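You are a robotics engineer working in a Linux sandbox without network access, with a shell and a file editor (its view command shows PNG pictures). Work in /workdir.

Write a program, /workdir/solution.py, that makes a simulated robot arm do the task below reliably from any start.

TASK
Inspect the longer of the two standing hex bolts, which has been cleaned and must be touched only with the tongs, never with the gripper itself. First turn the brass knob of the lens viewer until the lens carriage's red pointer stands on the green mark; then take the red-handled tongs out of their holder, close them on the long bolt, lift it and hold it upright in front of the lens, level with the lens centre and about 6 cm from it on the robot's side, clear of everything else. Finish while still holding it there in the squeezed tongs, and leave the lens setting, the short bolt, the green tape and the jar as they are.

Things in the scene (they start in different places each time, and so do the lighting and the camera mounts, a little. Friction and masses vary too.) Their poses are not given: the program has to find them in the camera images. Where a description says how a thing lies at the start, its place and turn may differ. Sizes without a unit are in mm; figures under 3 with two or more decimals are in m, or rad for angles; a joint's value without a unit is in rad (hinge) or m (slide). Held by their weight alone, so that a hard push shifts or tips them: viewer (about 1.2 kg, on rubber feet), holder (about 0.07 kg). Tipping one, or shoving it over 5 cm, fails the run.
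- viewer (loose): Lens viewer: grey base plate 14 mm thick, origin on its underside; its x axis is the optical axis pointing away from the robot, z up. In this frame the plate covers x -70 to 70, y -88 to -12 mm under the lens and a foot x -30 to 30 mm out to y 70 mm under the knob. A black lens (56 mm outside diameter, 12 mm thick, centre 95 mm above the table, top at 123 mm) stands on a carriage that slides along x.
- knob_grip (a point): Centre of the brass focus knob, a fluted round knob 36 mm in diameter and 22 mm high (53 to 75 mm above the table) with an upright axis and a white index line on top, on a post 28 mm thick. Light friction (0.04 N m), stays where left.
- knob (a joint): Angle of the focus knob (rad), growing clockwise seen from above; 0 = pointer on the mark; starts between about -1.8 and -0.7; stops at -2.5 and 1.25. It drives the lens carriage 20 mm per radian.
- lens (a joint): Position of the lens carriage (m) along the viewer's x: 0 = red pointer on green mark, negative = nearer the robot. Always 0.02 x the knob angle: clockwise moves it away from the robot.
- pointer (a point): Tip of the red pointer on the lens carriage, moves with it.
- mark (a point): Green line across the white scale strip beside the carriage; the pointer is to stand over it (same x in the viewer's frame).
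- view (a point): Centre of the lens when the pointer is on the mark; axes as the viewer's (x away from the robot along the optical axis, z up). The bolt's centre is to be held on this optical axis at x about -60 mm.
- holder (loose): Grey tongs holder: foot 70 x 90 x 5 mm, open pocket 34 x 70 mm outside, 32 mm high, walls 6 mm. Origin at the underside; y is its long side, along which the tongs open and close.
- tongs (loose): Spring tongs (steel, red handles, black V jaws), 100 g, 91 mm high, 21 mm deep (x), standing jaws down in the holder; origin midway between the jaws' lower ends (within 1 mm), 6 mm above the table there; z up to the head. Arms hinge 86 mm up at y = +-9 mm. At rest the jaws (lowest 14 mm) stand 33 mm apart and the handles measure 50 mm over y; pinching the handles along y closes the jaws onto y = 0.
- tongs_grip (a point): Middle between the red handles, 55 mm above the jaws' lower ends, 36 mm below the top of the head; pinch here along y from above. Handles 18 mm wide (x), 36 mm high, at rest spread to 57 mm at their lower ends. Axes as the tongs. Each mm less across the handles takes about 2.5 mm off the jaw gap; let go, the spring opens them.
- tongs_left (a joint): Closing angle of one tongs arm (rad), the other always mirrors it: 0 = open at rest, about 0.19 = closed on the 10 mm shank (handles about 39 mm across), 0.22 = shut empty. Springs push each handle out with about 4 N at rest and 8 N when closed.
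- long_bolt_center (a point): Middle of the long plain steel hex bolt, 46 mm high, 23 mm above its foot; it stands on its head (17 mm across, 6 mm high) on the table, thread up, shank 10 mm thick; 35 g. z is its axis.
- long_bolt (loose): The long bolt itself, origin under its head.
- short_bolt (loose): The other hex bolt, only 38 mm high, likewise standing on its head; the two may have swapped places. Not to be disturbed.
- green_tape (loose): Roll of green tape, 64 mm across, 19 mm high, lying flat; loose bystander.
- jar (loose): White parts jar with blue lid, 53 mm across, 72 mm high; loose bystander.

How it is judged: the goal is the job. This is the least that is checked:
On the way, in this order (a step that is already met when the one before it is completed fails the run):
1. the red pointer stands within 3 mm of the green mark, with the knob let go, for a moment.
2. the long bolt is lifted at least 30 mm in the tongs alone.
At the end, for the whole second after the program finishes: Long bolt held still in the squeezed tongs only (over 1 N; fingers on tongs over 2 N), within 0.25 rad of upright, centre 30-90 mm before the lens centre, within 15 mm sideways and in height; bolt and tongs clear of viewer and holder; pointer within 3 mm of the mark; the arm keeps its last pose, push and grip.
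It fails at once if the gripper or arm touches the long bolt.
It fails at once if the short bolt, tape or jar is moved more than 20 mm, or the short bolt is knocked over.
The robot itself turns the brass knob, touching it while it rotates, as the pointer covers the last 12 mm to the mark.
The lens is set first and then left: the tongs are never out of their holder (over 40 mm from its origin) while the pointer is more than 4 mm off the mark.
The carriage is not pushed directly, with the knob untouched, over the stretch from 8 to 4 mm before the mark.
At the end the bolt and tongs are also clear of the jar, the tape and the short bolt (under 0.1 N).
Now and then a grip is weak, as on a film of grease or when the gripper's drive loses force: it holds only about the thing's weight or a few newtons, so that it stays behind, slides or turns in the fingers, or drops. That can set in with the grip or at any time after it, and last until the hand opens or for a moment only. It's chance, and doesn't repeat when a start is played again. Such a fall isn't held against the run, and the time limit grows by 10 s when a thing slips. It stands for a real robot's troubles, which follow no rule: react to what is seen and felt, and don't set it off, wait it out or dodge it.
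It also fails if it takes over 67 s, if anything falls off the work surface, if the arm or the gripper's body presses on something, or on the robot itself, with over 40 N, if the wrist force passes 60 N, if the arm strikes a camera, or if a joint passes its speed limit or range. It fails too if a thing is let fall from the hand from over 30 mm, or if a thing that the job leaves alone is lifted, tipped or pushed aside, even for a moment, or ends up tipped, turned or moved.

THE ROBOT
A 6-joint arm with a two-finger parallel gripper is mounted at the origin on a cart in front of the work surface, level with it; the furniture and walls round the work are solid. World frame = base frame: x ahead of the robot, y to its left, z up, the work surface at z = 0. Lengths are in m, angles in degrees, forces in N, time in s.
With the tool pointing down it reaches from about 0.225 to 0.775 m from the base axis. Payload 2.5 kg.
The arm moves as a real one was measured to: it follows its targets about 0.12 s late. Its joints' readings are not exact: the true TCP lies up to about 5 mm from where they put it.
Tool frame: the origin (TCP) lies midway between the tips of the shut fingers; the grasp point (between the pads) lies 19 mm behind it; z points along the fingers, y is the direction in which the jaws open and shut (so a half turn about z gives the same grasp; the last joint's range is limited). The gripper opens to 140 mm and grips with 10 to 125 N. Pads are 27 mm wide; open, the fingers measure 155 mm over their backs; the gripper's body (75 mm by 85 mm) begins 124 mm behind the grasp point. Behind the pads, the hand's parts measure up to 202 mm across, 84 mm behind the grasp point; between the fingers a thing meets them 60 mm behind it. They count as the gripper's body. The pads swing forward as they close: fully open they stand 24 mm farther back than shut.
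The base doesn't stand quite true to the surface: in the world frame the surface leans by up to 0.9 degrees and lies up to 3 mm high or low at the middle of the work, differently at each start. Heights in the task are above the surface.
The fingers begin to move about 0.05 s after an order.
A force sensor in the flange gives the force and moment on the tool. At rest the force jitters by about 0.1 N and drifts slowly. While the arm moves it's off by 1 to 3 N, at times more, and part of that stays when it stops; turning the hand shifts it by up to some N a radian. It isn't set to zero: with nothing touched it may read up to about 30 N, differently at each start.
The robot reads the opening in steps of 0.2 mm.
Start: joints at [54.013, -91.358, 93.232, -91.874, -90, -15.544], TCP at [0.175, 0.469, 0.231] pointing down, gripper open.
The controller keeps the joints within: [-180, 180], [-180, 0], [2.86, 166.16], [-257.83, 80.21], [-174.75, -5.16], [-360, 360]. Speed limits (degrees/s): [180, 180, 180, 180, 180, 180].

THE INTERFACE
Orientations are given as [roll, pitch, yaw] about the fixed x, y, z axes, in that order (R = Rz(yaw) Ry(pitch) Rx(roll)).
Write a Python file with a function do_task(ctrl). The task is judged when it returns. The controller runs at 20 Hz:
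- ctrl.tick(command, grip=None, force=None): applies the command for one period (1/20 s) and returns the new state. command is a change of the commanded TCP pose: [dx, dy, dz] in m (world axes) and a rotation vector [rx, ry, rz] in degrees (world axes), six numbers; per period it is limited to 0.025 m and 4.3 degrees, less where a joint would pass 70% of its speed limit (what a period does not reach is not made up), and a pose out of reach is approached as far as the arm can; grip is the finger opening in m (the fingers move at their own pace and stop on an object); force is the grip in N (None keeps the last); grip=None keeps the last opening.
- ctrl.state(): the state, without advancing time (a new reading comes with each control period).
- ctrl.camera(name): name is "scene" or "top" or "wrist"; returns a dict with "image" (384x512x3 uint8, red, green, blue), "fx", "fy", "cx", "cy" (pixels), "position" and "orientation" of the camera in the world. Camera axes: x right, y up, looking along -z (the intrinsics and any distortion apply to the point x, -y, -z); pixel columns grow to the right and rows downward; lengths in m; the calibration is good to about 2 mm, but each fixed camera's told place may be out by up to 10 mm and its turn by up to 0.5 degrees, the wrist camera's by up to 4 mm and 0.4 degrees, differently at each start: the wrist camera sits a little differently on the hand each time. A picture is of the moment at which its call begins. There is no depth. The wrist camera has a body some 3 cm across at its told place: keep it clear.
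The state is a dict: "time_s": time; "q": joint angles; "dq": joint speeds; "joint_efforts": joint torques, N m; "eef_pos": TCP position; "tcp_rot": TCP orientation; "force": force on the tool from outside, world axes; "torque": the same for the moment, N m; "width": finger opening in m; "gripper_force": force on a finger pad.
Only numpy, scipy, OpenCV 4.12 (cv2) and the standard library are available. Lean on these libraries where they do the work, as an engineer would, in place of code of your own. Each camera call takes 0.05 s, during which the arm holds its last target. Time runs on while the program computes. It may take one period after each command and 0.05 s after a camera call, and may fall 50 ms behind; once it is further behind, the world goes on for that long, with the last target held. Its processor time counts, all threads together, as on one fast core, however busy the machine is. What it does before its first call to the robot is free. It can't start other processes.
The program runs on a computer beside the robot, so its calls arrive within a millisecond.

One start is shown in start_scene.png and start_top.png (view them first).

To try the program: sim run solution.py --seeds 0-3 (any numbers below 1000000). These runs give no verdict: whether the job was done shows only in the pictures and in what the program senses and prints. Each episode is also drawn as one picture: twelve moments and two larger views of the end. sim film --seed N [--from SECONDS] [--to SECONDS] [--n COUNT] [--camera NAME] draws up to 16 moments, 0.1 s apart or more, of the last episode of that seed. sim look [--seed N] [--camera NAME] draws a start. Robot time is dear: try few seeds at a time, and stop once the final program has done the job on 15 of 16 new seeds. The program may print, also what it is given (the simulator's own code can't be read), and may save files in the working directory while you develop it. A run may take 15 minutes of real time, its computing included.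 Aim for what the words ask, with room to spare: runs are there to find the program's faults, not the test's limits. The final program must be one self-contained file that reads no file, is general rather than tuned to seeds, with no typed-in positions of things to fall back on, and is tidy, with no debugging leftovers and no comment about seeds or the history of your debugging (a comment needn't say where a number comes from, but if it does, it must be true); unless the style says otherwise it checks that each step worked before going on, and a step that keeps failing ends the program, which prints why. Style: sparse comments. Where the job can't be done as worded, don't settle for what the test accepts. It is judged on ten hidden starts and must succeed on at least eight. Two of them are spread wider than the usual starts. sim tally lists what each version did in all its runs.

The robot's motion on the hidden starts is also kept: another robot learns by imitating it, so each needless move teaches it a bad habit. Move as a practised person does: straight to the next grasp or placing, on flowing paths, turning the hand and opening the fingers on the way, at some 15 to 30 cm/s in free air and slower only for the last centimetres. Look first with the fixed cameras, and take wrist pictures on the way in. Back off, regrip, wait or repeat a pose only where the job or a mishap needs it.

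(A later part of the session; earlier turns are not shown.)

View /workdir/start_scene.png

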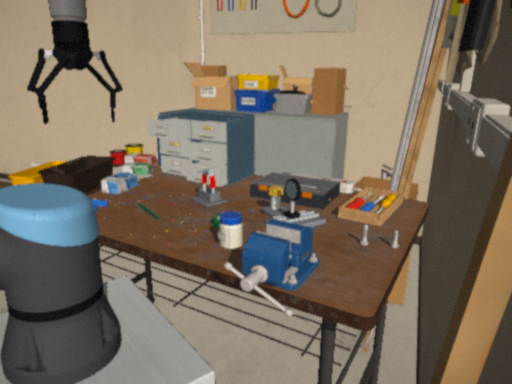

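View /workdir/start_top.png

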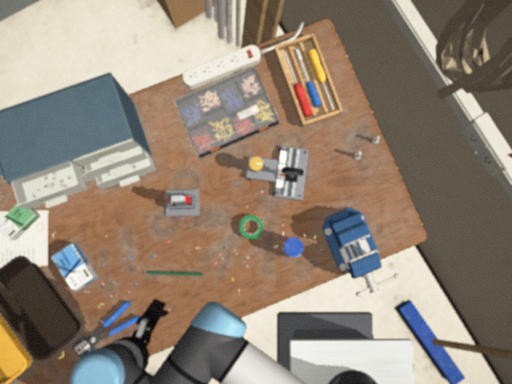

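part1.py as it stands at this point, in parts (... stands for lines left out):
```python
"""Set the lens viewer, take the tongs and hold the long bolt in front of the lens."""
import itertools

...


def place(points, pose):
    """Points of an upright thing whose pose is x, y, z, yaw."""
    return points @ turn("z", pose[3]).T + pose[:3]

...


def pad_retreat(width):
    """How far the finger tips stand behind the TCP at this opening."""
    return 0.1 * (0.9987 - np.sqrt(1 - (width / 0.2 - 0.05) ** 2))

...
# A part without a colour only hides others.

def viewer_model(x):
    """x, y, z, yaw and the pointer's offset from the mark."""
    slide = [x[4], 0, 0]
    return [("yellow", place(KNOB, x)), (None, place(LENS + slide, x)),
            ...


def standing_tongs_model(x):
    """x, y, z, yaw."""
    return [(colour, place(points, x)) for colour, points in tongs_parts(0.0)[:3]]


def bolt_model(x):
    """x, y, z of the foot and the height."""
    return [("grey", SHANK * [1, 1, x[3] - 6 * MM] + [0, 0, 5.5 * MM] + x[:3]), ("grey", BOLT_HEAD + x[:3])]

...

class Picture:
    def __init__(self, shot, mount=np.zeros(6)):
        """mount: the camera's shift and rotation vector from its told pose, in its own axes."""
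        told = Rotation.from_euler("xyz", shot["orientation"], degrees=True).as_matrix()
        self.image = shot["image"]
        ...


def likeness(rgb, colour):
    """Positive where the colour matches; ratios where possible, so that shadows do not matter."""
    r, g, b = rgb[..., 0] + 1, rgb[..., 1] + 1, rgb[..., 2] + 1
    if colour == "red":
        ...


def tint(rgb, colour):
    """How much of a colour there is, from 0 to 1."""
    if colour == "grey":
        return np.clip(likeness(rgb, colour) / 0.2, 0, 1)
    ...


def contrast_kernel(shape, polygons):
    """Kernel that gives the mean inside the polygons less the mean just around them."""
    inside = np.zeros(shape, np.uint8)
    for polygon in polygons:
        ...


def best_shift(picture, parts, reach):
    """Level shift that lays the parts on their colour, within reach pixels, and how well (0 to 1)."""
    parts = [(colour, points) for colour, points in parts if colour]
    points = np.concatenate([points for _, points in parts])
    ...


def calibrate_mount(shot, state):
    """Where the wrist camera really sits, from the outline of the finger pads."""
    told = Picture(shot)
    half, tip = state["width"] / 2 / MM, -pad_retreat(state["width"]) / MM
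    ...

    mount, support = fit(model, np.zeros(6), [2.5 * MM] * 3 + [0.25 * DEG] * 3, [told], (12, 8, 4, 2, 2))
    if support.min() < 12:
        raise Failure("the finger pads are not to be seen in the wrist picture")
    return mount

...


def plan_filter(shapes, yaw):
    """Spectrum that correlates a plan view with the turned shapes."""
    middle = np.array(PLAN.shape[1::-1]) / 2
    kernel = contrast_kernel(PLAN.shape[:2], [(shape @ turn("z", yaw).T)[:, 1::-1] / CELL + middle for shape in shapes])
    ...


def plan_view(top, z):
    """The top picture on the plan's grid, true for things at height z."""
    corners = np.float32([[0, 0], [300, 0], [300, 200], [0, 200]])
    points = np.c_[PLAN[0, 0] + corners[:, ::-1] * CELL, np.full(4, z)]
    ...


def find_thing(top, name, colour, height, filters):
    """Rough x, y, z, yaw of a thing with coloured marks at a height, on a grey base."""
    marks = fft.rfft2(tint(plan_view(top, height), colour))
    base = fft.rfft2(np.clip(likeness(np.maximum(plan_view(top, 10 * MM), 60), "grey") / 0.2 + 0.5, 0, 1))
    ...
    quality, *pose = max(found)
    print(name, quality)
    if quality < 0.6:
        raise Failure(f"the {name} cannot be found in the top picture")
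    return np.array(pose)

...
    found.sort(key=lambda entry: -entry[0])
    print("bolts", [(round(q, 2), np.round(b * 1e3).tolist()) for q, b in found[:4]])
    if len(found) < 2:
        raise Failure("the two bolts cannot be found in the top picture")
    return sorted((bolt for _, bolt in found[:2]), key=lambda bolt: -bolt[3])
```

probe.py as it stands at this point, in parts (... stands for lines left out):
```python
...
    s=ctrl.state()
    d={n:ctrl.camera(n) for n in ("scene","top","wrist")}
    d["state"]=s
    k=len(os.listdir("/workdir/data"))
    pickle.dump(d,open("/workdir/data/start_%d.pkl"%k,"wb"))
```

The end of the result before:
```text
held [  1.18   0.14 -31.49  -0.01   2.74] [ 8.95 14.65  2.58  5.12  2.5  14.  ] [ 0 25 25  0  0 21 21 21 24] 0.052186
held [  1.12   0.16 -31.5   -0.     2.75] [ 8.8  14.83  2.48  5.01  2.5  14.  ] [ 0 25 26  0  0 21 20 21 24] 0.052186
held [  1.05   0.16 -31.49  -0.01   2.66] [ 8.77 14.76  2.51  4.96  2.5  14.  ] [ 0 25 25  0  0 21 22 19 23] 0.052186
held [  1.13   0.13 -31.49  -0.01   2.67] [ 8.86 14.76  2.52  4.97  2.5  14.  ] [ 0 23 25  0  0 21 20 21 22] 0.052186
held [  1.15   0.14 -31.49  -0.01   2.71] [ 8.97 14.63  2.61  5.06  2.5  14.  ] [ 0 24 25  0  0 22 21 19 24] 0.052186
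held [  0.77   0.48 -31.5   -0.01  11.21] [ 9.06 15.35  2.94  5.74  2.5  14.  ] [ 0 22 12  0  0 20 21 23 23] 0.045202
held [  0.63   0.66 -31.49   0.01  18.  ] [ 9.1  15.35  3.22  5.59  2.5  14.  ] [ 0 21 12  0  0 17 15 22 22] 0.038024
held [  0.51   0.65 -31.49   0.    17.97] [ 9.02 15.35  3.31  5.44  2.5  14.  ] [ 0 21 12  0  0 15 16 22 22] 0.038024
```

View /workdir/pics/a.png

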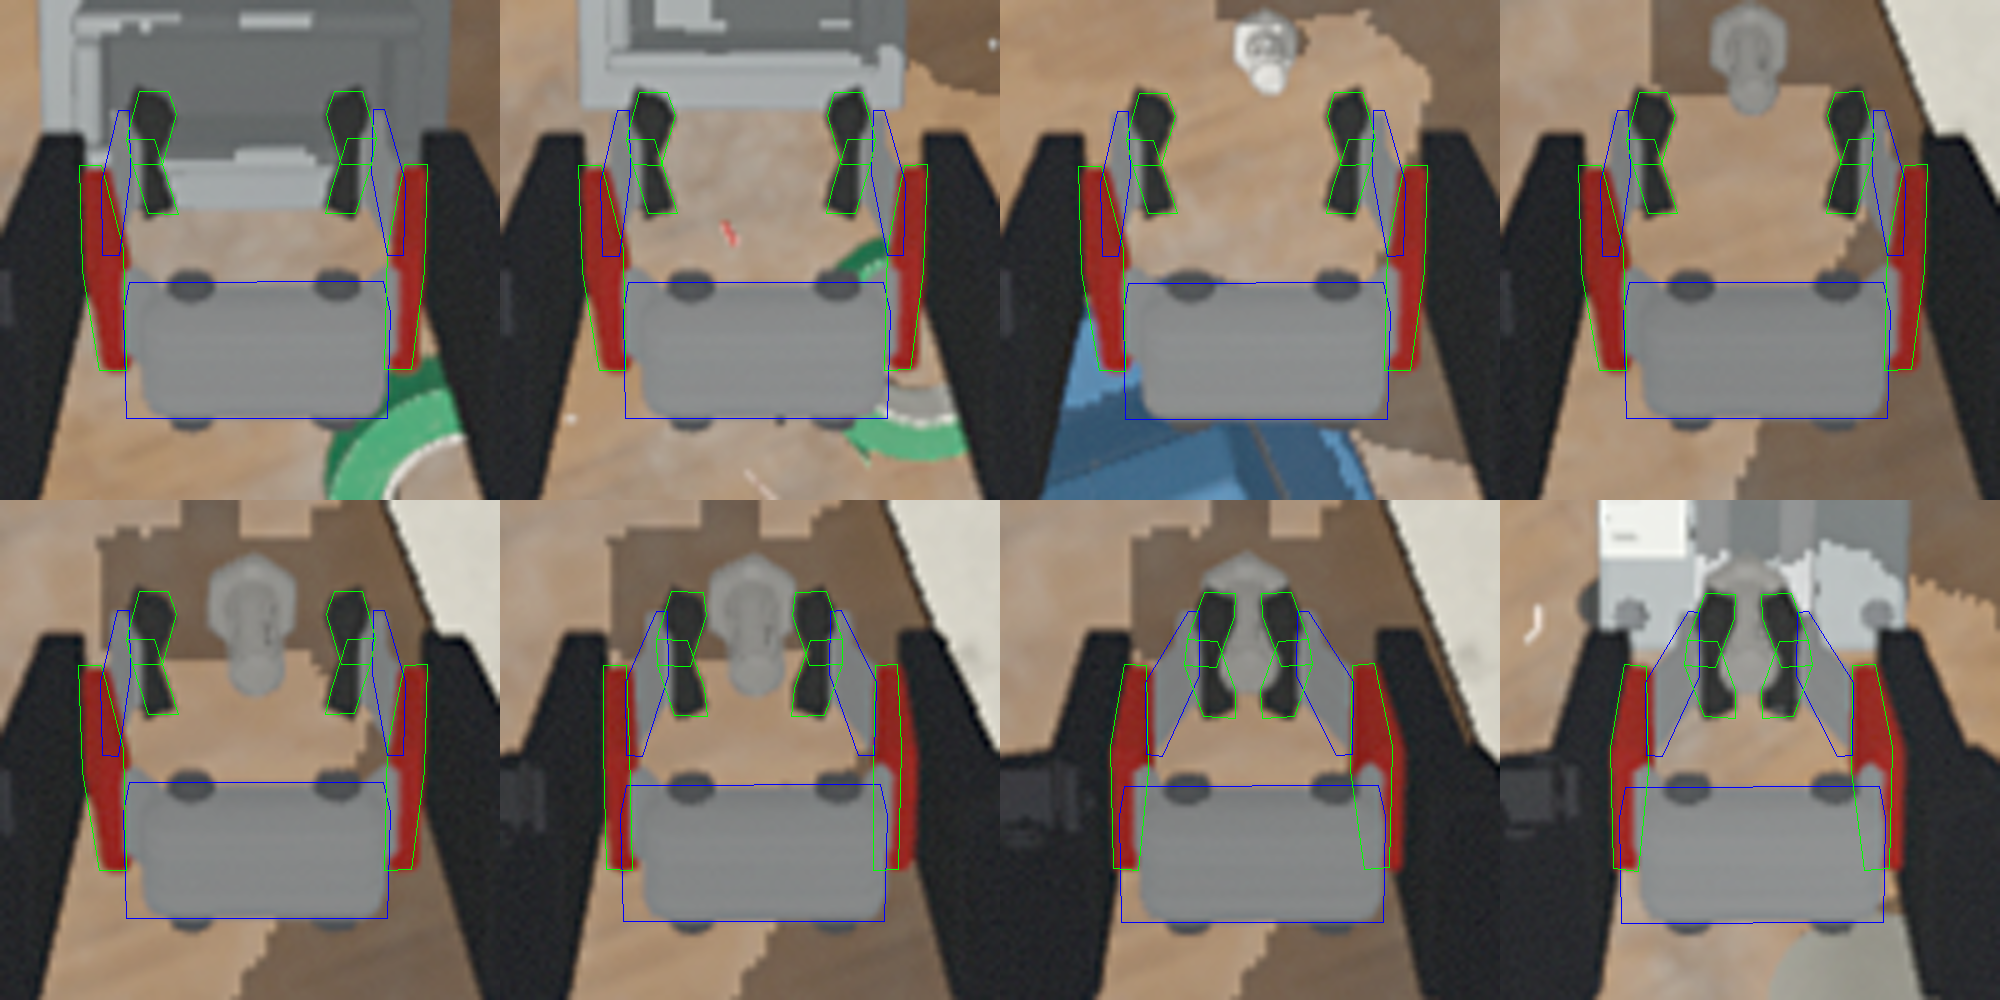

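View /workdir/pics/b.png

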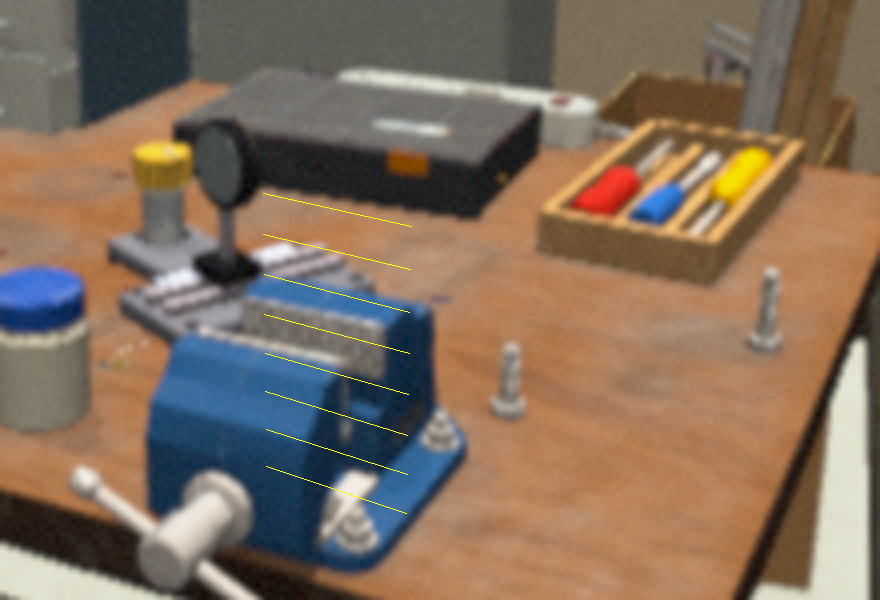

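```bash
cd /workdir; cat > solution.py <<'E'
"""Set the lens viewer, take the tongs and hold the long bolt in front of the lens."""
import copy
import itertools
from collections import deque

import cv2
import numpy as np
from scipy import fft, ndimage, signal
from scipy.spatial.transform import Rotation

cv2.setNumThreads(1)

MM = 1e-3
DEG = np.pi / 180


class Failure(Exception):
    pass


# ---------------------------------------------------------------- shapes

def box(xs, ys, zs):
    return np.array(list(itertools.product(xs, ys, zs)), float) * MM


def cylinder(radius, zs, y=0.0):
    angles = np.linspace(0, 2 * np.pi, 20, endpoint=False)
    return np.array([[radius * np.cos(a), y + radius * np.sin(a), z] for a in angles for z in zs]) * MM


def turn(axis, angle):
    vector = np.zeros(3)
    vector["xyz".index(axis)] = angle
    return cv2.Rodrigues(vector)[0]


def place(points, pose):
    """Points of an upright thing whose pose is x, y, z, yaw."""
    return points @ turn("z", pose[3]).T + pose[:3]


KNOB_AXIS = np.array([0, 44.5, 0]) * MM
KNOB = cylinder(18.2, [55, 75], y=44.5)
MARK_X = 19.5 * MM
MARK = box([-1.2, 1.2], [-34, -13.3], [15]) + [MARK_X, 0, 0]
POINTER = box([-1.3, 1.3], [-33.8, -22.4], [22.3, 25.8]) + [MARK_X, 0, 0]
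LENS_CENTRE = np.array([MARK_X, -50 * MM, 95 * MM])
LENS = cylinder(28, [-6, 6])[:, [2, 0, 1]] + LENS_CENTRE
LENS_TRAVEL = 20 * MM  # per radian of the knob

HINGE = np.array([0, 9, 86]) * MM
PINCH = np.array([0, 0, 40]) * MM
HEAD = box([-7, 7], [-16, 16], [80, 89])
HANDLE = np.r_[box([-8.7, 8.7], [24.3, 27.8], [40]), box([-8.7, 8.7], [17.6, 21.1], [73])]
BLADE = np.r_[box([-6, 6], [23, 26], [2]), box([-6, 6], [21.5, 24.5], [40])]
JAW = [np.r_[box([0], [20.5, 25.5], [0]), box([0], [18, 23], [14]),
             box([end], [17.7, 22.7], [0]), box([end], [15.2, 20.2], [14])] for end in (-9, 9)]

LONG, SHORT = 46 * MM, 38 * MM
BOLT_HEAD = cylinder(9.2, [0.5, 5.5])
SHANK = cylinder(4.8, [0, 1000])


def pad_retreat(width):
    """How far the finger tips stand behind the TCP at this opening."""
    return 0.1 * (0.9987 - np.sqrt(1 - (width / 0.2 - 0.05) ** 2))


# A model maps parameters to convex parts (colour, points), those in front first.
# A part without a colour only hides others.

def viewer_model(x):
    """x, y, z, yaw and the pointer's offset from the mark."""
    slide = [x[4], 0, 0]
    return [("yellow", place(KNOB, x)), (None, place(LENS + slide, x)),
            ("red", place(POINTER + slide, x)), ("green", place(MARK, x))]


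def standing_tongs_model(x):
    """x, y, z, yaw."""
    return [(None, place(HEAD, x)), ("red", place(HANDLE, x)), ("red", place(HANDLE * [1, -1, 1], x))]


def in_fingers(points, x):
    """Points of the tongs in the hand's frame."""
    return (points - PINCH) @ turn("y", x[3]).T + PINCH + x[:3]


def held_tongs_model(x):
    """x, y, z in the hand's frame, swing between the pads and closing angle."""
    parts = [(None, in_fingers(HEAD, x))]
    closing = turn("x", -x[4])
    for colour, points in (("red", HANDLE), (None, BLADE), ("black", JAW[0]), ("black", JAW[1])):
        points = (points - HINGE) @ closing.T + HINGE
        parts += [(colour, part) for part in in_fingers(np.array([points, points * [1, -1, 1]]), x)]
    return parts


def bolt_model(x):
    """x, y, z of the foot and the height."""
    return [("grey", SHANK * [1, 1, x[3] - 6 * MM] + [0, 0, 5.5 * MM] + x[:3]), ("grey", BOLT_HEAD + x[:3])]


# ---------------------------------------------------------------- pictures

class Picture:
    def __init__(self, shot, mount=np.zeros(6)):
        """mount: the camera's shift and rotation vector from its told pose, in its own axes."""
        told = Rotation.from_euler("xyz", shot["orientation"], degrees=True).as_matrix()
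        self.image = shot["image"]
        self.position = shot["position"] + told @ mount[:3]
        self.rotation = told @ cv2.Rodrigues(mount[3:])[0]
        self.focal = np.array([shot["fx"], -shot["fy"]])
        self.centre = np.array([shot["cx"], shot["cy"]])
        self.screens = []

    def seen_from(self, origin, axes):
        """The same picture, for points given in another frame."""
        other = copy.copy(self)
        other.position, other.rotation = (self.position - origin) @ axes, axes.T @ self.rotation
        return other

    def project(self, points):
        local = (points - self.position) @ self.rotation
        return self.centre - self.focal * local[..., :2] / local[..., 2:]

    def point_at(self, pixel, z):
        ray = self.rotation @ np.append((pixel - self.centre) / self.focal, -1)
        return self.position + ray * (z - self.position[2]) / ray[2]

    def sample(self, pixels):
        return np.float32(cv2.remap(self.image, np.float32(pixels), None, cv2.INTER_LINEAR))


def likeness(rgb, colour):
    """Positive where the colour matches; ratios where possible, so that shadows do not matter."""
    r, g, b = rgb[..., 0] + 1, rgb[..., 1] + 1, rgb[..., 2] + 1
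    if colour == "red":
        return (r - g - 4) / r - 0.45
    if colour == "yellow":
        return (2 * g - r - b - 4) / r - 0.1
    if colour == "green":
        return (g - r - 3) / g - 0.1
    if colour == "blue":
        return (b - r - 5) / b - 0.25
    if colour == "grey":
        return np.minimum(0.3 - np.abs(r - b) / r, (g - 35) / 100)
    return (70 - np.maximum(r, np.maximum(g, b))) / 150


def tint(rgb, colour):
    """How much of a colour there is, from 0 to 1."""
    return np.clip(likeness(rgb, colour) / 0.2 + (0 if colour == "grey" else 0.5), 0, 1)


class Outline:
    """The convex outline of a part in a picture."""

    def __init__(self, pixels):
        corners = cv2.convexHull(np.float32(pixels), returnPoints=False)[:, 0]
        self.pixels, self.starts, self.ends = pixels, corners, np.append(corners[1:], corners[0])
        sides = pixels[self.ends] - pixels[self.starts]
        self.lengths = np.hypot(*sides.T) + 1e-9
        self.normals = sides[:, ::-1] * [1, -1] / self.lengths[:, None]
        self.offsets = (pixels[corners] * self.normals).sum(axis=1)

    def covers(self, spots):
        return (spots @ self.normals.T < self.offsets).all(axis=1)

    def spread_evenly(self, count):
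        """Spots as mixtures of the part's points, and the outward normal at each."""
        done = np.cumsum(self.lengths)
        along = (np.arange(count) + 0.5) / count * done[-1]
        side = np.searchsorted(done, along)
        share = (done[side] - along) / self.lengths[side]
        mix = np.zeros((count, len(self.pixels)))
        mix[np.arange(count), self.starts[side]] = share
        mix[np.arange(count), self.ends[side]] = 1 - share
        return mix, self.normals[side]


def find_edges(picture, parts, reach, trust_black):
    """Search across each part's visible outline for the edge of its colour."""
    outlines = [Outline(picture.project(points)) for _, points in parts]
    steps = np.arange(-reach - 1, reach + 1.1, 0.5)
    for index, (colour, _) in enumerate(parts):
        if colour is None:
            continue
        mix, normals = outlines[index].spread_evenly(40)
        spots = mix @ outlines[index].pixels
        visible = ((spots > 4) & (spots < np.subtract(picture.image.shape[1::-1], 5))).all(axis=1)
        kin = [outline for outline, part in zip(outlines[index + 1:], parts[index + 1:]) if part[0] == colour]
        for outline in picture.screens + outlines[:index] + kin:
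            visible &= ~outline.covers(spots + normals)
        rgb = picture.sample(spots[:, None] + steps[:, None] * normals[:, None])
        score = likeness(rgb, colour)
        inner, outer = score[:, :-4], score[:, 4:]
        edge = (inner > np.maximum(score.max(axis=1, keepdims=True) - 0.2, 0)) & (inner - outer > 0.12)
        if colour != "black" and not trust_black:  # next to black, a finger may hide the true edge
            edge &= rgb[:, 4:].max(axis=2) > 50
        rows = np.flatnonzero(visible & edge.any(axis=1))
        k = (edge * (inner - outer) / (1 + (steps[2:-2] / reach) ** 2))[rows].argmax(axis=1)
        falls = np.maximum(-np.diff(score[rows[:, None], k[:, None] + np.arange(5)]), 0)
        yield index, mix[rows], normals[rows], steps[k] + falls @ [0.25, 0.75, 1.25, 1.75] / falls.sum(axis=1)


def fit(model, prior, covariance, picture, start=None, reaches=(4, 2), trust_black=False):
    """Robustly fit a model's outline to a picture. Returns the parameters, their covariance
    and how many of each part's 40 outline spots lie on an edge."""
    x = np.array(prior if start is None else start, float)
    information = np.linalg.inv(covariance)
    parts = model(x)
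    nudged = [model(x + nudge) for nudge in np.eye(len(x)) * 1e-4]
    motions = [np.array([n[i][1] for n in nudged]) - points for i, (_, points) in enumerate(parts)]
    for reach in reaches:
        parts = model(x)
        slopes, gaps, owners = [], [], []
        for index, mix, normals, gap in find_edges(picture, parts, reach, trust_black):
            spots = mix @ parts[index][1]
            moved = picture.project(spots + mix @ motions[index]) - picture.project(spots)
            slopes.append((moved * normals).sum(axis=2).T / 1e-4)
            gaps.append(gap)
            owners.append(np.full(len(gap), index))
        slopes, gaps, owners = np.concatenate(slopes), np.concatenate(gaps), np.concatenate(owners)
        step = np.zeros(len(x))
        for scale in (reach, reach / 2, 1.0, 0.7, 0.7):
            weighted = slopes.T / (1 + ((gaps - slopes @ step) / scale) ** 2)
            total = weighted @ slopes + information
            step = np.linalg.solve(total, weighted @ gaps + information @ (prior - x))
        x += step
    return x, np.linalg.inv(total), np.bincount(owners[np.abs(gaps - slopes @ step) < 1], minlength=len(parts))


def contrast_kernel(shape, polygons):
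    """Kernel that gives the mean inside the polygons less the mean just around them."""
    inside = np.zeros(shape, np.uint8)
    for polygon in polygons:
        cv2.fillConvexPoly(inside, cv2.convexHull(np.int32(polygon * 8)), 1, shift=3)
    inside = np.float32(inside)
    rim = cv2.dilate(inside, np.ones((7, 7), np.uint8)) - inside
    return inside / inside.sum() - rim / rim.sum()


def best_shift(picture, parts, colour, reach):
    """Level shift that lays the parts on their colour, within reach pixels, and how well (0 to 1)."""
    parts = [points for shade, points in parts if shade == colour]
    points = np.concatenate(parts)
    pixels = picture.project(points)
    low, high = np.floor(pixels.min(axis=0) - 4), np.ceil(pixels.max(axis=0) + 4)
    if (low < 0).any() or (high > picture.image.shape[1::-1]).any():
        return np.zeros(3), 0.0
    kernel = contrast_kernel((high - low)[::-1].astype(int), [picture.project(part) - low for part in parts])
    window = np.dstack(np.meshgrid(*[np.arange(a - reach, b + reach) for a, b in zip(low, high)]))
    match = signal.fftconvolve(tint(picture.sample(window), colour), kernel[::-1, ::-1], "valid")
    _, quality, _, spot = cv2.minMaxLoc(match)
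    middle = points.mean(axis=0)
    return picture.point_at(picture.project(middle) + spot - reach, middle[2]) - middle, quality


class Track:
    """What is known of a thing's parameters, refined picture by picture."""

    def __init__(self, model, colour, x, spread, drift, enough):
        self.model, self.colour, self.enough = model, colour, enough
        self.x = np.array(x, float)
        self.covariance = np.diag(np.square(spread))
        self.drift = drift
        self.support = None

    @property
    def spread(self):
        return np.sqrt(np.diag(self.covariance))

    def loosen(self, spread):
        self.covariance = self.covariance + np.diag(np.square(spread))

    def first_guess(self, picture):
        start = self.x.copy()
        if self.spread[:2].max() > 3 * MM:
            shift, quality = best_shift(picture, self.model(start), self.colour, int(self.spread[:2].max() * 2000) + 4)
            if quality < 0.35:
                return None
            start[:3] += shift
        return start

    def see(self, picture):
        self.loosen(self.drift)
        start = self.first_guess(picture)
        if start is None:
            return False
        x, covariance, self.support = fit(self.model, self.x, self.covariance, picture, start, (5, 2.5, 2))
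        found = sum(n for n, (colour, _) in zip(self.support, self.model(x)) if colour == self.colour) >= self.enough
        if found:
            self.x, self.covariance = x, covariance
        print("   see", self.model.__name__, found, np.round(x * 1e3, 1), np.round(self.spread * 1e3, 1), self.support)  # DEBUG
        return found


class ViewerTrack(Track):
    def __init__(self, pose):
        super().__init__(viewer_model, "yellow", np.r_[pose, -1.25 * LENS_TRAVEL],
                         [0.012, 0.012, 0.005, 4 * DEG, 0.015], [0.4 * MM] * 3 + [0.1 * DEG, 0.1 * MM], 16)

    def first_guess(self, picture):
        start = super().first_guess(picture)
        if start is not None and self.spread[4] > 2 * MM:
            offsets = np.arange(-52, 26) * MM
            line = place(POINTER.mean(axis=0) + offsets[:, None] * [1, 0, 0], start)
            redness = likeness(picture.sample(picture.project(line)[None]), "red")[0]
            if redness.max() > 0:
                start[4] = offsets[redness.argmax()]
        return start


def hand_frame(state):
    """Origin and axes of the hand: x to the camera's side, z back along the fingers."""
    return state["eef_pos"], Rotation.from_euler("xyz", state["tcp_rot"], degrees=True).as_matrix() * [1, -1, -1]


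def calibrate_mount(shot, state):
    """Where the wrist camera really sits, from the outline of the finger pads."""
    told = Picture(shot).seen_from(*hand_frame(state))
    half, tip = state["width"] / 2 / MM, pad_retreat(state["width"]) / MM
    pads = [box([-13.3, 13.3], [side * (half - 0.1), side * (half + 7)], [tip, tip + 45]) for side in (1, -1)]
    pads = [(pad - told.position) @ told.rotation for pad in pads]

    def model(x):
        return [("black", (pad - x[:3]) @ cv2.Rodrigues(x[3:])[0] @ told.rotation.T + told.position) for pad in pads]

    covariance = np.diag(np.square([2.5 * MM] * 3 + [0.25 * DEG] * 3))
    mount, _, support = fit(model, np.zeros(6), covariance, told, reaches=(12, 8, 4, 2, 2))
    if support.min() < 12:
        raise Failure("the finger pads are not to be seen in the wrist picture")
    return mount


# ---------------------------------------------------------------- first look, with the fixed cameras

CELL = 3 * MM
PLAN = np.dstack(np.meshgrid(0.12 + np.arange(240) * CELL, -0.45 + np.arange(384) * CELL, indexing="ij"))
IN_REACH = np.abs(np.linalg.norm(PLAN, axis=2) - 0.52) < 0.28


def plan_filter(shapes, yaw):
    """Spectrum that correlates a plan view with the turned shapes."""
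    middle = np.array(PLAN.shape[1::-1]) / 2
    polygons = [(shape @ turn("z", yaw).T)[:, 1::-1] / CELL + middle for shape in shapes]
    return np.conj(fft.rfft2(fft.ifftshift(contrast_kernel(PLAN.shape[:2], polygons))))


def plan_filters(marks, base, yaws):
    return [(yaw, plan_filter(marks, yaw), plan_filter(base, yaw)) for yaw in yaws]


VIEWER_FILTERS = plan_filters([KNOB], [box([-70, 70], [-88, -12], [0]), box([-30, 30], [-12, 70], [0])],
                              np.arange(-60, 61, 5) * DEG)
TONGS_FILTERS = plan_filters([box([-9, 9], [side * 18, side * 28], [0]) for side in (1, -1)],
                             [box([-35, 35], [-45, 45], [0])], np.arange(-90, 90, 7.5) * DEG)
BOLT_FILTER = plan_filter([cylinder(7.5, [0])], 0.0)


def plan_view(top, z):
    """The top picture on the plan's grid, true for things at height z."""
    corners = np.float32([[0, 0], [300, 0], [300, 200], [0, 200]])
    points = np.c_[PLAN[0, 0] + corners[:, ::-1] * CELL, np.full(4, z)]
    warp = cv2.getPerspectiveTransform(np.float32(top.project(points)), corners)
    return np.float32(cv2.warpPerspective(top.image, warp, PLAN.shape[1::-1]))


def find_thing(top, name, colour, height, filters):
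    """Rough x, y, z, yaw of a thing with coloured marks at a height, on a grey base."""
    marks = fft.rfft2(tint(plan_view(top, height), colour))
    base = fft.rfft2(np.clip(likeness(np.maximum(plan_view(top, 10 * MM), 60), "grey") / 0.2 + 0.5, 0, 1))
    found = []
    for yaw, marks_filter, base_filter in filters:
        _, quality, _, (j, i) = cv2.minMaxLoc(fft.irfft2(marks * marks_filter + base * base_filter) * IN_REACH)
        found.append((quality, *PLAN[i, j], 0.0, yaw))
    quality, *pose = max(found)
    if quality < 0.6:
        raise Failure(f"the {name} cannot be found in the top picture")
    return np.array(pose)


def find_bolts(top, scene):
    """Rough x, y, z and height of the bolts: grey dots on bare wood that are pins from the side."""
    rgb = plan_view(top, 15 * MM)
    wood = np.float32(rgb[..., 0] - rgb[..., 2] > 0.2 * rgb[..., 0])
    dots = fft.irfft2(fft.rfft2(tint(rgb, "grey")) * BOLT_FILTER) * IN_REACH
    dots *= np.clip(cv2.blur(wood, (15, 15)) / 0.8, 0, 1) ** 2
    peaks = np.argwhere((dots == ndimage.maximum_filter(dots, 13)) & (dots > 0.1))
    found = []
    for i, j in sorted(peaks, key=lambda peak: -dots[tuple(peak)])[:8]:
        bolt = np.r_[PLAN[i, j], 0.0, (LONG + SHORT) / 2]
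        shift, quality = best_shift(scene, bolt_model(bolt), "grey", 12)
        covariance = np.diag(np.square([5 * MM, 5 * MM, 0.1 * MM, 8 * MM]))
        side, _, support = fit(bolt_model, bolt + np.r_[shift, 0], covariance, scene, reaches=(4, 2, 2))
        if support.sum() > 50:
            bolt[3] = side[3]
        found.append((dots[i, j] * (quality * support.sum() / 65 + 0.2), bolt))
    if len(found) < 2:
        raise Failure("the two bolts cannot be found in the top picture")
    return [bolt for _, bolt in sorted(found, key=lambda entry: -entry[0])[:2]]


def find_tall_things(top):
    """Floor plan of the blue things: the vise and the jar."""
    blue = cv2.morphologyEx(np.uint8(likeness(plan_view(top, 0.07), "blue") > 0), cv2.MORPH_OPEN, np.ones((5, 5)))
    return PLAN[::2, ::2][blue[::2, ::2] > 0]


# ---------------------------------------------------------------- motion

PERIOD = 0.05
FAST, EASY, SLOW = 0.26, 0.14, 0.06
TURN_RATE = 75 * DEG
BLEND = signal.windows.hann(11)[1:-1] / 5


def hand_axes(pose):
    return turn("z", pose[3]) @ turn("y", pose[4])


class Arm:
    """A pose is x, y, z, yaw and tilt. A lead point runs along straight legs, and the
    command is its moving average, which rounds the corners and eases starts and stops."""

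    def __init__(self, ctrl):
        self.ctrl = ctrl
        self.state = ctrl.state()
        self.pose = np.r_[self.state["eef_pos"], self.state["tcp_rot"][2] * DEG, 0.0]
        self.lead = self.pose.copy()
        self.trail = deque([self.lead] * len(BLEND), len(BLEND))
        self.opening, self.force = None, None
        self.calm_force = self.state["force"]

    def step(self):
        self.trail.append(self.lead)
        pose = BLEND @ np.array(self.trail)
        rotation = cv2.Rodrigues(hand_axes(pose) @ hand_axes(self.pose).T)[0].ravel()
        self.state = self.ctrl.tick(np.r_[pose[:3] - self.pose[:3], rotation / DEG], self.opening, self.force)
        self.pose = pose
        push = self.state["force"] - self.calm_force
        self.calm_force = self.calm_force + 0.03 * push
        if np.linalg.norm(push) > 25:
            raise Failure("the hand ran into something")

    def go(self, goal, speed, short=0.0):
        """Lead towards the goal until it is no farther than short; does not come to rest."""
        while True:
            gap = goal - self.lead
            distance = np.linalg.norm(gap[:3])
            if 0 < short >= distance:
                return
            periods = max(distance / speed, np.linalg.norm(gap[3:]) / TURN_RATE) / PERIOD
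            self.lead = self.lead + gap / max(periods, 1)
            self.step()
            if periods <= 1:
                return

    def settle(self):
        for _ in range(len(BLEND) + 10):
            self.step()
            origin, axes = hand_frame(self.state)
            if np.linalg.norm(origin - self.lead[:3]) < 0.6 * MM and np.abs(axes - hand_axes(self.lead)).max() < 0.01:
                return

    def grip(self, opening, force=None, speed=None):
        """Move the fingers and wait until they stand."""
        self.force = force
        order, still = self.state["width"], 0
        for _ in range(40):
            before = self.state["width"]
            order = opening if speed is None else max(opening, order - speed * PERIOD)
            self.opening = order
            self.step()
            still = still + 1 if abs(self.state["width"] - before) < 0.3 * MM else 0
            if still >= 2 and order == opening:
                return


# ---------------------------------------------------------------- the job

KNOB_OPENING, TONGS_OPENING, CARRY_OPENING = 58 * MM, 74 * MM, 52 * MM
KNOB_FORCE, SQUEEZE_FORCE = 20, 28
TONGS_DROP = 32 * MM  # from the TCP to the jaws' lower ends
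BITE_HEIGHT = 28 * MM  # of the jaws' lower ends above the bolt's foot
VIEW_DISTANCE = 60 * MM


def closing_angle(width):
    return (55.7 * MM - width) / 0.098


class Job:
    def __init__(self, ctrl):
        self.ctrl = ctrl
        self.arm = Arm(ctrl)
        top, scene = Picture(ctrl.camera("top")), Picture(ctrl.camera("scene"))
        self.mount = calibrate_mount(ctrl.camera("wrist"), self.arm.state)
        self.viewer = ViewerTrack(find_thing(top, "viewer", "yellow", 70 * MM, VIEWER_FILTERS))
        self.tongs = Track(standing_tongs_model, "red",
                           find_thing(top, "tongs", "red", 60 * MM, TONGS_FILTERS) + [0, 0, 6 * MM, 0],
                           [0.012, 0.012, 0.005, 6 * DEG], [0.5 * MM] * 3 + [0.2 * DEG], 28)
        self.bolts = [Track(bolt_model, "grey", bolt, [0.008, 0.008, 0.004, 0.003], [0.4 * MM] * 3 + [0], 30)
                      for bolt in find_bolts(top, scene)]
        self.tall_things = find_tall_things(top)
        self.rough_viewer = self.viewer.x.copy()
        self.held = None
        print("start", np.round(self.viewer.x * 1e3), np.round(self.tongs.x * 1e3), [np.round(b.x * 1e3) for b in self.bolts])  # DEBUG

    def look(self, *tracks):
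        state = self.ctrl.state()
        picture = Picture(self.ctrl.camera("wrist"), self.mount)
        print("look", round(state["time_s"], 2), np.round(state["eef_pos"] * 1e3), round(state["tcp_rot"][2]), round(state["width"] * 1e3, 1), round(state["gripper_force"], 1))  # DEBUG
        if self.held is not None:
            close_up = picture.seen_from(*hand_frame(state))
            self.see_held(close_up, state["width"])
            picture.screens = [Outline(close_up.project(points)) for _, points in held_tongs_model(self.held)]
        return [track.see(picture) for track in tracks]

    def see_held(self, close_up, width):
        prior = np.r_[self.held[:4], closing_angle(width)]
        covariance = np.diag(np.square([1.5 * MM, 0.5 * MM, 0.7 * MM, 2 * DEG, 0.01]))
        self.held, _, support = fit(held_tongs_model, prior, covariance, close_up, trust_black=True)
        print("   held", np.round(self.held * [1e3, 1e3, 1e3, 57.3, 100], 1), support)  # DEBUG

    def run(self):
        self.set_lens()
        self.take_tongs()
        self.pick_bolt()
        self.present_bolt()

    def knob_pose(self, height):
        """The hand's yaw is such that the turn ends with the scale in plain view."""
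        viewer = self.viewer.x
        return np.r_[place(KNOB_AXIS + [0, 0, height], viewer), viewer[3] + 5 * DEG - viewer[4] / LENS_TRAVEL, 0.0]

    def set_lens(self):
        arm, viewer = self.arm, self.viewer
        arm.opening = KNOB_OPENING
        for short in (0.22, 0.12, 0.0):
            arm.go(self.knob_pose(0.13), FAST, short)
            self.look(viewer, self.tongs)
        arm.go(self.knob_pose(0.075), EASY)
        self.look(viewer)
        if viewer.spread[:2].max() > 3 * MM:
            raise Failure("the knob is not to be seen in the wrist pictures")
        for _ in range(5):
            arm.go(self.knob_pose(0.05), EASY)
            arm.settle()
            arm.grip(0.0, KNOB_FORCE)
            if not 30 * MM < arm.state["width"] < 42 * MM:
                raise Failure("the fingers did not close on the knob")
            arm.go(arm.lead + [0, 0, 0, viewer.x[4] / LENS_TRAVEL, 0], EASY)
            arm.settle()
            viewer.x[4] = 0.0
            viewer.loosen([1.5 * MM, 1.5 * MM, 0, 1.5 * DEG, 0.02])
            self.look(viewer)
            arm.grip(KNOB_OPENING)
            if viewer.spread[4] < 1 * MM and abs(viewer.x[4]) < 1.2 * MM:
                return
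        raise Failure("the pointer will not come onto the mark")

    def tongs_pose(self, height):
        return np.r_[self.tongs.x[:3] + [0, 0, height], self.tongs.x[3], 0.0]

    def take_tongs(self):
        arm = self.arm
        arm.go(np.r_[arm.lead[:2], self.viewer.x[2] + 0.125, arm.lead[3:]], FAST)
        arm.go(self.tongs_pose(0.13), FAST, 0.06)
        arm.opening = TONGS_OPENING
        self.look(self.viewer, self.tongs)
        arm.go(self.tongs_pose(0.13), FAST)
        self.look(self.tongs)
        for height in (0.09, 0.055):
            arm.go(self.tongs_pose(height), EASY)
            self.look(self.tongs)
        if self.tongs.spread[:2].max() > 2 * MM:
            raise Failure("the tongs are not to be seen in the wrist pictures")
        arm.go(self.tongs_pose(TONGS_DROP), SLOW)
        arm.settle()
        arm.grip(CARRY_OPENING, SQUEEZE_FORCE, 0.1)
        self.held = np.array([0, 0, -TONGS_DROP, 0, 0])
        arm.go(arm.lead + [0, 0, 0.04, 0, 0], EASY)
        arm.go(np.r_[arm.lead[:2], self.viewer.x[2] + 0.19, arm.lead[3:]], FAST)
        self.look()

    def tool_pose(self, point, yaw):
        """Hand pose that stands the tongs upright with their origin at the point."""
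        angles = np.array([0, 0, 0, yaw, -self.held[3]])
        return np.r_[point - hand_axes(angles) @ in_fingers(np.zeros(3), self.held), angles[3:]]

    def pick_bolt(self):
        arm = self.arm
        for bolt in self.bolts:
            bolt.x[:3] += self.viewer.x[:3] - self.rough_viewer[:3]
        yaw = self.viewer.x[3]

        def pose(height):
            return self.tool_pose(max(self.bolts, key=lambda bolt: bolt.x[3]).x[:3] + [0, 0, height], yaw)

        for short in (0.14, 0.07, 0.0):
            arm.go(pose(0.155), FAST, short)
            self.look(*self.bolts)
        arm.go(pose(0.085), FAST)
        self.look(*self.bolts)
        arm.go(pose(0.055), EASY)
        self.look(*self.bolts)
        arm.go(pose(0.04), SLOW)
        self.look(*self.bolts)
        arm.go(pose(BITE_HEIGHT), SLOW)
        arm.settle()
        self.look(*self.bolts)  # DEBUG
        arm.grip(0.03, SQUEEZE_FORCE, 0.05)
        self.look()  # DEBUG

    def present_bolt(self):
        arm, viewer = self.arm, self.viewer

        def pose(above):
            jaws = LENS_CENTRE + [-VIEW_DISTANCE, 0, BITE_HEIGHT - LONG / 2 + above]
            return self.tool_pose(place(jaws, viewer.x), viewer.x[3])

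        arm.go(arm.lead + [0, 0, 0.02, 0, 0], EASY)
        arm.go(np.r_[arm.lead[:2], pose(0.06)[2], arm.lead[3:]], FAST)
        self.look(viewer)
        arm.go(pose(0.06), FAST)
        self.look(viewer)
        arm.go(pose(0.0), EASY)
        arm.settle()
        self.look(viewer)


def do_task(ctrl):
    try:
        Job(ctrl).run()
    except Failure as failure:
        print("Stopped:", failure)
E
cat > dev.py <<'E'
import pickle, os, time, numpy as np
np.set_printoptions(suppress=True,linewidth=170,legacy='1.25')
ns={'__name__':'solution'}; exec(compile(open('/workdir/solution.py').read(),'solution.py','exec'),ns)
class Rec:
    def __init__(s,c): s.c=c; s.pics=[]; s.log=[]
    def state(s): return s.c.state()
    def tick(s,cmd,grip=None,force=None):
        st=s.c.tick(cmd,grip=grip,force=force); s.log.append((np.array(cmd),grip,force,st)); return st
    def camera(s,n):
        st=s.c.state(); p=s.c.camera(n); s.pics.append(dict(p,state=st,name=n)); return p
def do_task(ctrl):
    r=Rec(ctrl)
    try: ns['do_task'](r)
    finally:
        k=len([f for f in os.listdir('/workdir/data') if f.startswith('run')]); print('saved run',k)
        pickle.dump((r.pics,r.log),open('/workdir/data/run%d.pkl'%k,'wb'))
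E
sim run dev.py --seeds 1-2
```

```text
seed 1: ran (17.55 s)
  peaks (forces smoothed over 0.04 s; joint_speed as a share of its limit): {'wrist_N': 3.1, 'joint_speed': 0.41}
  printed:
    start [591. 192.   0. 175. -25.] [ 501.  510.    6. -262.] [array([582.,  15.,   0.,  46.]), array([621., -51.,   0.,  40.])]
    look 1.2 [338. 376. 191.] 76 58.0 0.0
       see viewer_model False [594.5 177.5   3.9 185.9 -28.5] [12.  12.   5.  69.8 15. ] [ 9  0 38 23]
       see standing_tongs_model True [ 507.   497.6    7.7 -237.8] [ 1.   0.3  2.1 15.8] [ 0 29 40]
    look 1.6 [416. 332. 172.] 80 58.0 0.0
       see viewer_model True [595.2 178.4   3.7 185.9 -28.7] [2.  2.6 3.8 7.  0.5] [19  0 29 27]
       see standing_tongs_model True [ 507.5  497.8    7.1 -236.6] [ 0.6  0.4  1.7 14.7] [ 0  0 39]
    look 2.15 [524. 265. 147.] 89 58.0 0.0
       see viewer_model False [596.8 176.7   1.  181.7 -28.9] [2.  2.7 3.9 7.3 0.5] [11  0  0  0]
       see standing_tongs_model False [ 507.5  497.8    7.1 -236.6] [ 0.8  0.6  1.7 15.1] [0 0 0]
    look 2.6 [585. 224. 120.] 97 58.0 0.0
       see viewer_model True [597.4 175.8   0.1 179.3 -29.1] [0.2 0.7 1.4 4.  0.3] [24  0 37 39]
    look 5.25 [590. 220.  50.] 16 34.7 22.1
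       see viewer_model True [597.1 176.1   0.  168.8   0. ] [0.3 0.3 0.8 5.5 0.3] [21  0 38 31]
    look 6.8 [546. 367. 131.] 0 58.0 0.0
       see viewer_model True [596.4 175.9   0.  169.    0.1] [0.2 0.4 0.7 4.1 0.2] [24  0 36 23]
       see standing_tongs_model True [ 507.3  498.2    7.8 -234. ] [ 0.4  0.4  0.9 10.4] [ 0 23 37]
    look 7.1 [528. 429. 134.] -6 73.9 0.0
       see standing_tongs_model True [ 507.3  498.     8.3 -235.4] [0.4 0.3 0.9 9.1] [ 0 26 32]
    look 7.45 [510. 490. 132.] -12 73.9 0.0
       see standing_tongs_model True [ 507.3  497.7    8.8 -234.3] [0.4 0.2 0.9 7.7] [ 0 31 40]
    look 7.75 [507. 498. 105.] -13 73.9 0.0
       see standing_tongs_model True [ 507.5  497.7    9.1 -234.5] [0.4 0.2 0.8 6.8] [ 0 32 32]
    look 9.75 [508. 498. 118.] -13 52.2 3.4
       held [  0.7  -0.1 -31.7   0.1   3.4] [ 0 29 32  0  0 21 20 23 24]
    look 11.25 [554. 205. 188.] 0 52.2 3.4
       held [  0.9  -0.1 -31.6   0.5   3.3] [ 0 31 32  0  0 21 19 24 17]
       see bolt_model True [588.3   0.4  -0.7  44.3] [0.5 1.8 3.6 1.2] [25 34]
       see bolt_model True [628.7 -69.9  -1.1  37.3] [0.2 2.4 3.5 1. ] [25 34]
    look 11.55 [564. 141. 188.] 3 52.2 3.4
       held [  0.9  -0.1 -31.4   0.5   3.3] [ 0 31 32  0  0 21 19 23 18]
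       see bolt_model True [588.4   0.9   0.2  44. ] [0.4 1.1 2.7 1. ] [23 33]
       see bolt_model True [628.7 -69.8  -1.   37.1] [0.2 1.5 2.7 0.8] [23 34]
    look 11.85 [575.  77. 187.] 6 52.2 3.4
       held [  0.9  -0.2 -31.3   0.5   3.3] [ 0 31 30  0  0 21 19 24 20]
       see bolt_model True [588.6   1.5   1.1  43.7] [0.4 0.6 2.1 0.9] [19 33]
       see bolt_model True [628.8 -69.6  -1.   36.9] [0.2 0.9 2.2 0.7] [20 34]
    look 12.2 [586.  12. 177.] 9 52.2 3.4
       held [  0.9  -0.1 -31.2   0.5   3.3] [ 0 29 31  0  0 21 18 23 20]
       see bolt_model True [588.7   1.8   1.8  43.5] [0.4 0.3 1.7 0.9] [16 34]
       see bolt_model True [628.9 -69.2  -0.5  36.8] [0.3 0.6 1.8 0.7] [16 33]
    look 12.5 [588.   1. 129.] 10 52.2 3.4
       held [  1.1  -0.1 -31.1   0.6   3.3] [ 0 31 30  0  0 20 19 24 19]
       see bolt_model True [588.9   1.8   1.7  43.4] [0.4 0.2 1.7 0.8] [18 33]
       see bolt_model True [629.1 -69.3  -0.8  36.7] [0.3 0.5 1.8 0.7] [17 33]
    look 12.85 [588.   2.  90.] 10 52.2 3.4
       held [  1.1  -0.1 -30.9   0.7   3.5] [ 0 31 32  0  0 21 21 23 18]
       see bolt_model True [589.    1.8   1.5  43.3] [0.4 0.2 1.6 0.8] [16 33]
       see bolt_model True [629.4 -69.5  -1.1  36.7] [0.3 0.5 1.8 0.6] [18 33]
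    look 13.55 [588.   2.  61.] 10 52.2 3.4
       held [  1.1  -0.  -30.8   0.7   3.5] [ 0 31 32  0  0 21 21 23 19]
       see bolt_model True [589.3   1.6   1.3  43.2] [0.5 0.2 1.6 0.7] [20 33]
       see bolt_model True [629.5 -69.7  -1.3  36.7] [0.3 0.5 1.7 0.6] [18 33]
    look 14.05 [588.   2.  60.] 10 38.2 27.5
       held [  0.9  -0.2 -30.3   0.7  17.2] [ 0 15 13  0  0 22 22 20 19]
    look 14.7 [588.   2. 117.] 10 38.2 27.6
       held [  1.   -0.2 -29.9   0.6  17.1] [ 0 16 11  0  0 20 21 20 19]
       see viewer_model True [596.6 176.3   0.5 167.5   0.1] [0.3 0.3 0.5 4.  0.3] [28  0  0  0]
    look 15.25 [578.  51. 190.] 10 38.2 27.6
       held [  1.   -0.2 -29.4   0.7  17.2] [ 0 16 13  0  0 19 19 20 20]
       see viewer_model True [596.4 176.3   0.5 167.8   0.1] [0.3 0.4 0.6 4.4 0.3] [30  0  0  0]
    look 16.2 [564. 120. 130.] 10 38.2 27.6
       held [  1.3  -0.2 -29.    0.8  17.2] [ 0 17 12  0  0 20 19 20 21]
       see viewer_model True [596.4 176.2   0.5 167.9   0.1] [0.3 0.3 0.7 4.7 0.3] [30  0  0  0]
    saved run 0
seed 2: ran (16.6 s)
  peaks (forces smoothed over 0.04 s; joint_speed as a share of its limit): {'wrist_N': 3.93, 'joint_speed': 0.41}
  printed:
    start [ 606.  177.    0. -175.  -25.] [ 543.  342.    6. -262.] [array([588., -48.,   0.,  38.]), array([633., -33.,   0.,  45.])]
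    look 1.3 [361. 364. 188.] 68 58.0 0.0
       see standing_tongs_model True [ 535.4  335.9    9.2 -295.3] [ 1.1  0.8  2.3 15.4] [ 0 40 31]
    look 1.75 [450. 314. 168.] 68 58.0 0.0
       see viewer_model True [ 596.6  172.6   -0.4 -155.   -23.3] [0.9 1.3 2.3 5.4 0.4] [40  0 39 40]
       see standing_tongs_model True [ 535.4  336.5   10.3 -293.9] [ 0.5  0.3  1.4 10.6] [ 0 40 25]
    look 2.25 [548. 254. 144.] 66 58.0 0.0
       see viewer_model True [ 596.4  172.9   -0.2 -158.2  -23.1] [0.2 0.6 1.3 3.9 0.3] [31  0  0 40]
       see standing_tongs_model True [ 536.4  336.8    9.3 -291. ] [0.3 0.2 0.9 8.1] [ 0 39 27]
    look 2.7 [602. 217. 115.] 63 58.0 0.0
       see viewer_model True [ 595.7  173.9    0.7 -159.5  -23. ] [0.2 0.4 0.9 3.1 0.2] [37  0 37 40]
    look 5.05 [603. 218.  51.] -4 34.7 21.7
       see viewer_model True [ 595.4  173.8    0.3 -162.4   -0. ] [0.3 0.2 0.7 4.6 0.3] [28  0 36 31]
    look 6.0 [598. 227. 115.] -5 58.0 0.0
       see viewer_model True [ 594.6  174.1    0.3 -161.7    0. ] [0.2 0.2 0.7 3.8 0.2] [36  0 39 20]
       see standing_tongs_model False [ 536.1  336.9    9.9 -290.1] [0.6 0.5 1.1 8.8] [ 0 18  0]
    look 6.3 [573. 272. 132.] -10 73.9 0.0
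       see standing_tongs_model True [ 535.8  337.     9.7 -293. ] [0.5 0.3 1.  8.5] [ 0  9 38]
    look 6.65 [541. 328. 133.] -16 73.9 0.0
       see standing_tongs_model True [ 535.4  336.8    9.8 -291.3] [0.4 0.2 0.9 7.5] [ 0 32 31]
    look 6.95 [536. 337. 106.] -17 73.9 0.0
       see standing_tongs_model True [ 535.5  336.5    9.6 -289.3] [0.4 0.2 0.9 6.7] [ 0 31 31]
    look 9.0 [536. 337. 119.] -17 52.2 3.4
       held [  0.5   0.  -31.7  -0.5   3.2] [ 0 32 28  0  0 18 21 23 24]
    look 10.0 [573. 174. 189.] -13 52.2 3.4
       held [  0.7   0.  -31.5  -0.2   3.2] [ 0 32 28  0  0 19 20 21 23]
       see bolt_model True [579.3 -53.    0.6  37.4] [0.7 1.8 3.6 1.1] [23 34]
       see bolt_model True [624.7 -38.4   0.9  45.1] [0.3 1.7 3.6 1.2] [25 34]
    look 10.35 [591.  98. 188.] -12 52.2 3.4
       held [  0.7   0.  -31.3  -0.2   3.2] [ 0 29 29  0  0 19 20 22 24]
       see bolt_model True [579.4 -53.4  -0.2  37.3] [0.6 0.9 2.3 0.9] [21 33]
       see bolt_model True [625.  -38.8   0.1  45.4] [0.3 0.8 2.4 1. ] [21 33]
    look 10.65 [606.  35. 188.] -11 52.2 3.4
       held [  0.8  -0.  -31.1  -0.2   3.2] [ 0 33 27  0  0 20 20 21 23]
       see bolt_model True [579.5 -53.3  -0.   37.1] [0.5 0.5 1.8 0.8] [19 34]
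       see bolt_model True [625.1 -38.6   0.5  45.4] [0.4 0.4 1.9 0.9] [17 32]
    look 11.0 [622. -28. 177.] -9 52.2 3.4
       held [  0.9   0.  -31.   -0.1   3.3] [ 0 29 28  0  0 20 20 20 22]
       see bolt_model False [579.8 -52.9   0.6  37.1] [0.7 0.6 1.9 0.8] [ 0 24]
       see bolt_model True [625.6 -37.9   1.7  45.3] [0.4 0.2 1.6 0.9] [18 34]
    look 11.3 [624. -38. 129.] -9 52.2 3.4
       held [  1.    0.  -30.8   0.1   3.3] [ 0 29 29  0  0 19 20 20 24]
       see bolt_model True [580.3 -52.3   0.8  36.8] [0.6 0.2 1.6 0.8] [19 19]
       see bolt_model True [626.  -37.6   1.5  45.3] [0.4 0.2 1.5 0.8] [18 33]
    look 11.65 [625. -38.  89.] -9 52.2 3.4
       held [  1.    0.1 -30.7  -0.1   3.3] [ 0 30 28  0  0 19 20 20 24]
       see bolt_model False [580.4 -52.3   0.8  36.9] [0.7 0.5 1.6 0.8] [ 0 13]
       see bolt_model True [626.2 -37.5   1.   45. ] [0.4 0.2 1.5 0.8] [19 33]
    look 12.35 [625. -37.  60.] -9 52.2 3.4
       held [  1.    0.1 -30.6  -0.1   3.3] [ 0 29 27  0  0 19 20 20 24]
       see bolt_model False [580.3 -52.    0.7  36.7] [0.8 0.6 1.7 0.8] [ 4 11]
       see bolt_model True [626.2 -37.7   0.3  44.9] [0.5 0.2 1.5 0.7] [21 33]
    look 12.85 [625. -37.  60.] -9 38.0 27.8
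       held [  0.7   0.4 -30.1   0.2  17.3] [ 0 13 13  0  0 19 19 22 22]
    look 13.5 [625. -37. 117.] -9 38.0 27.7
       held [  0.8   0.4 -29.7   0.2  17.3] [ 0 12 13  0  0 18 20 22 22]
       see viewer_model True [ 595.7  174.9    1.8 -163.6    0.2] [0.2 0.4 0.5 3.6 0.2] [26  0 17 15]
    look 14.3 [577.  67. 191.] -9 38.0 27.7
       held [  0.9   0.4 -29.3   0.2  17.4] [ 0 12 12  0  0 17 17 22 23]
       see viewer_model True [ 595.3  175.6    1.8 -162.     0.2] [0.2 0.3 0.6 3.6 0.2] [33  0 21 12]
    look 15.25 [546. 132. 131.] -9 38.0 27.7
       held [  1.1   0.4 -28.9   0.3  17.4] [ 0 14 14  0  0 18 17 22 23]
       see viewer_model True [ 595.3  174.9    1.7 -162.     0.2] [0.2 0.3 0.7 3.6 0.2] [33  0  0  8]
    saved run 1
seed 1 drawn, picture: /workdir/pics/film_20_1.png
seed 2 drawn, picture: /workdir/pics/film_20_2.png
2 run
```

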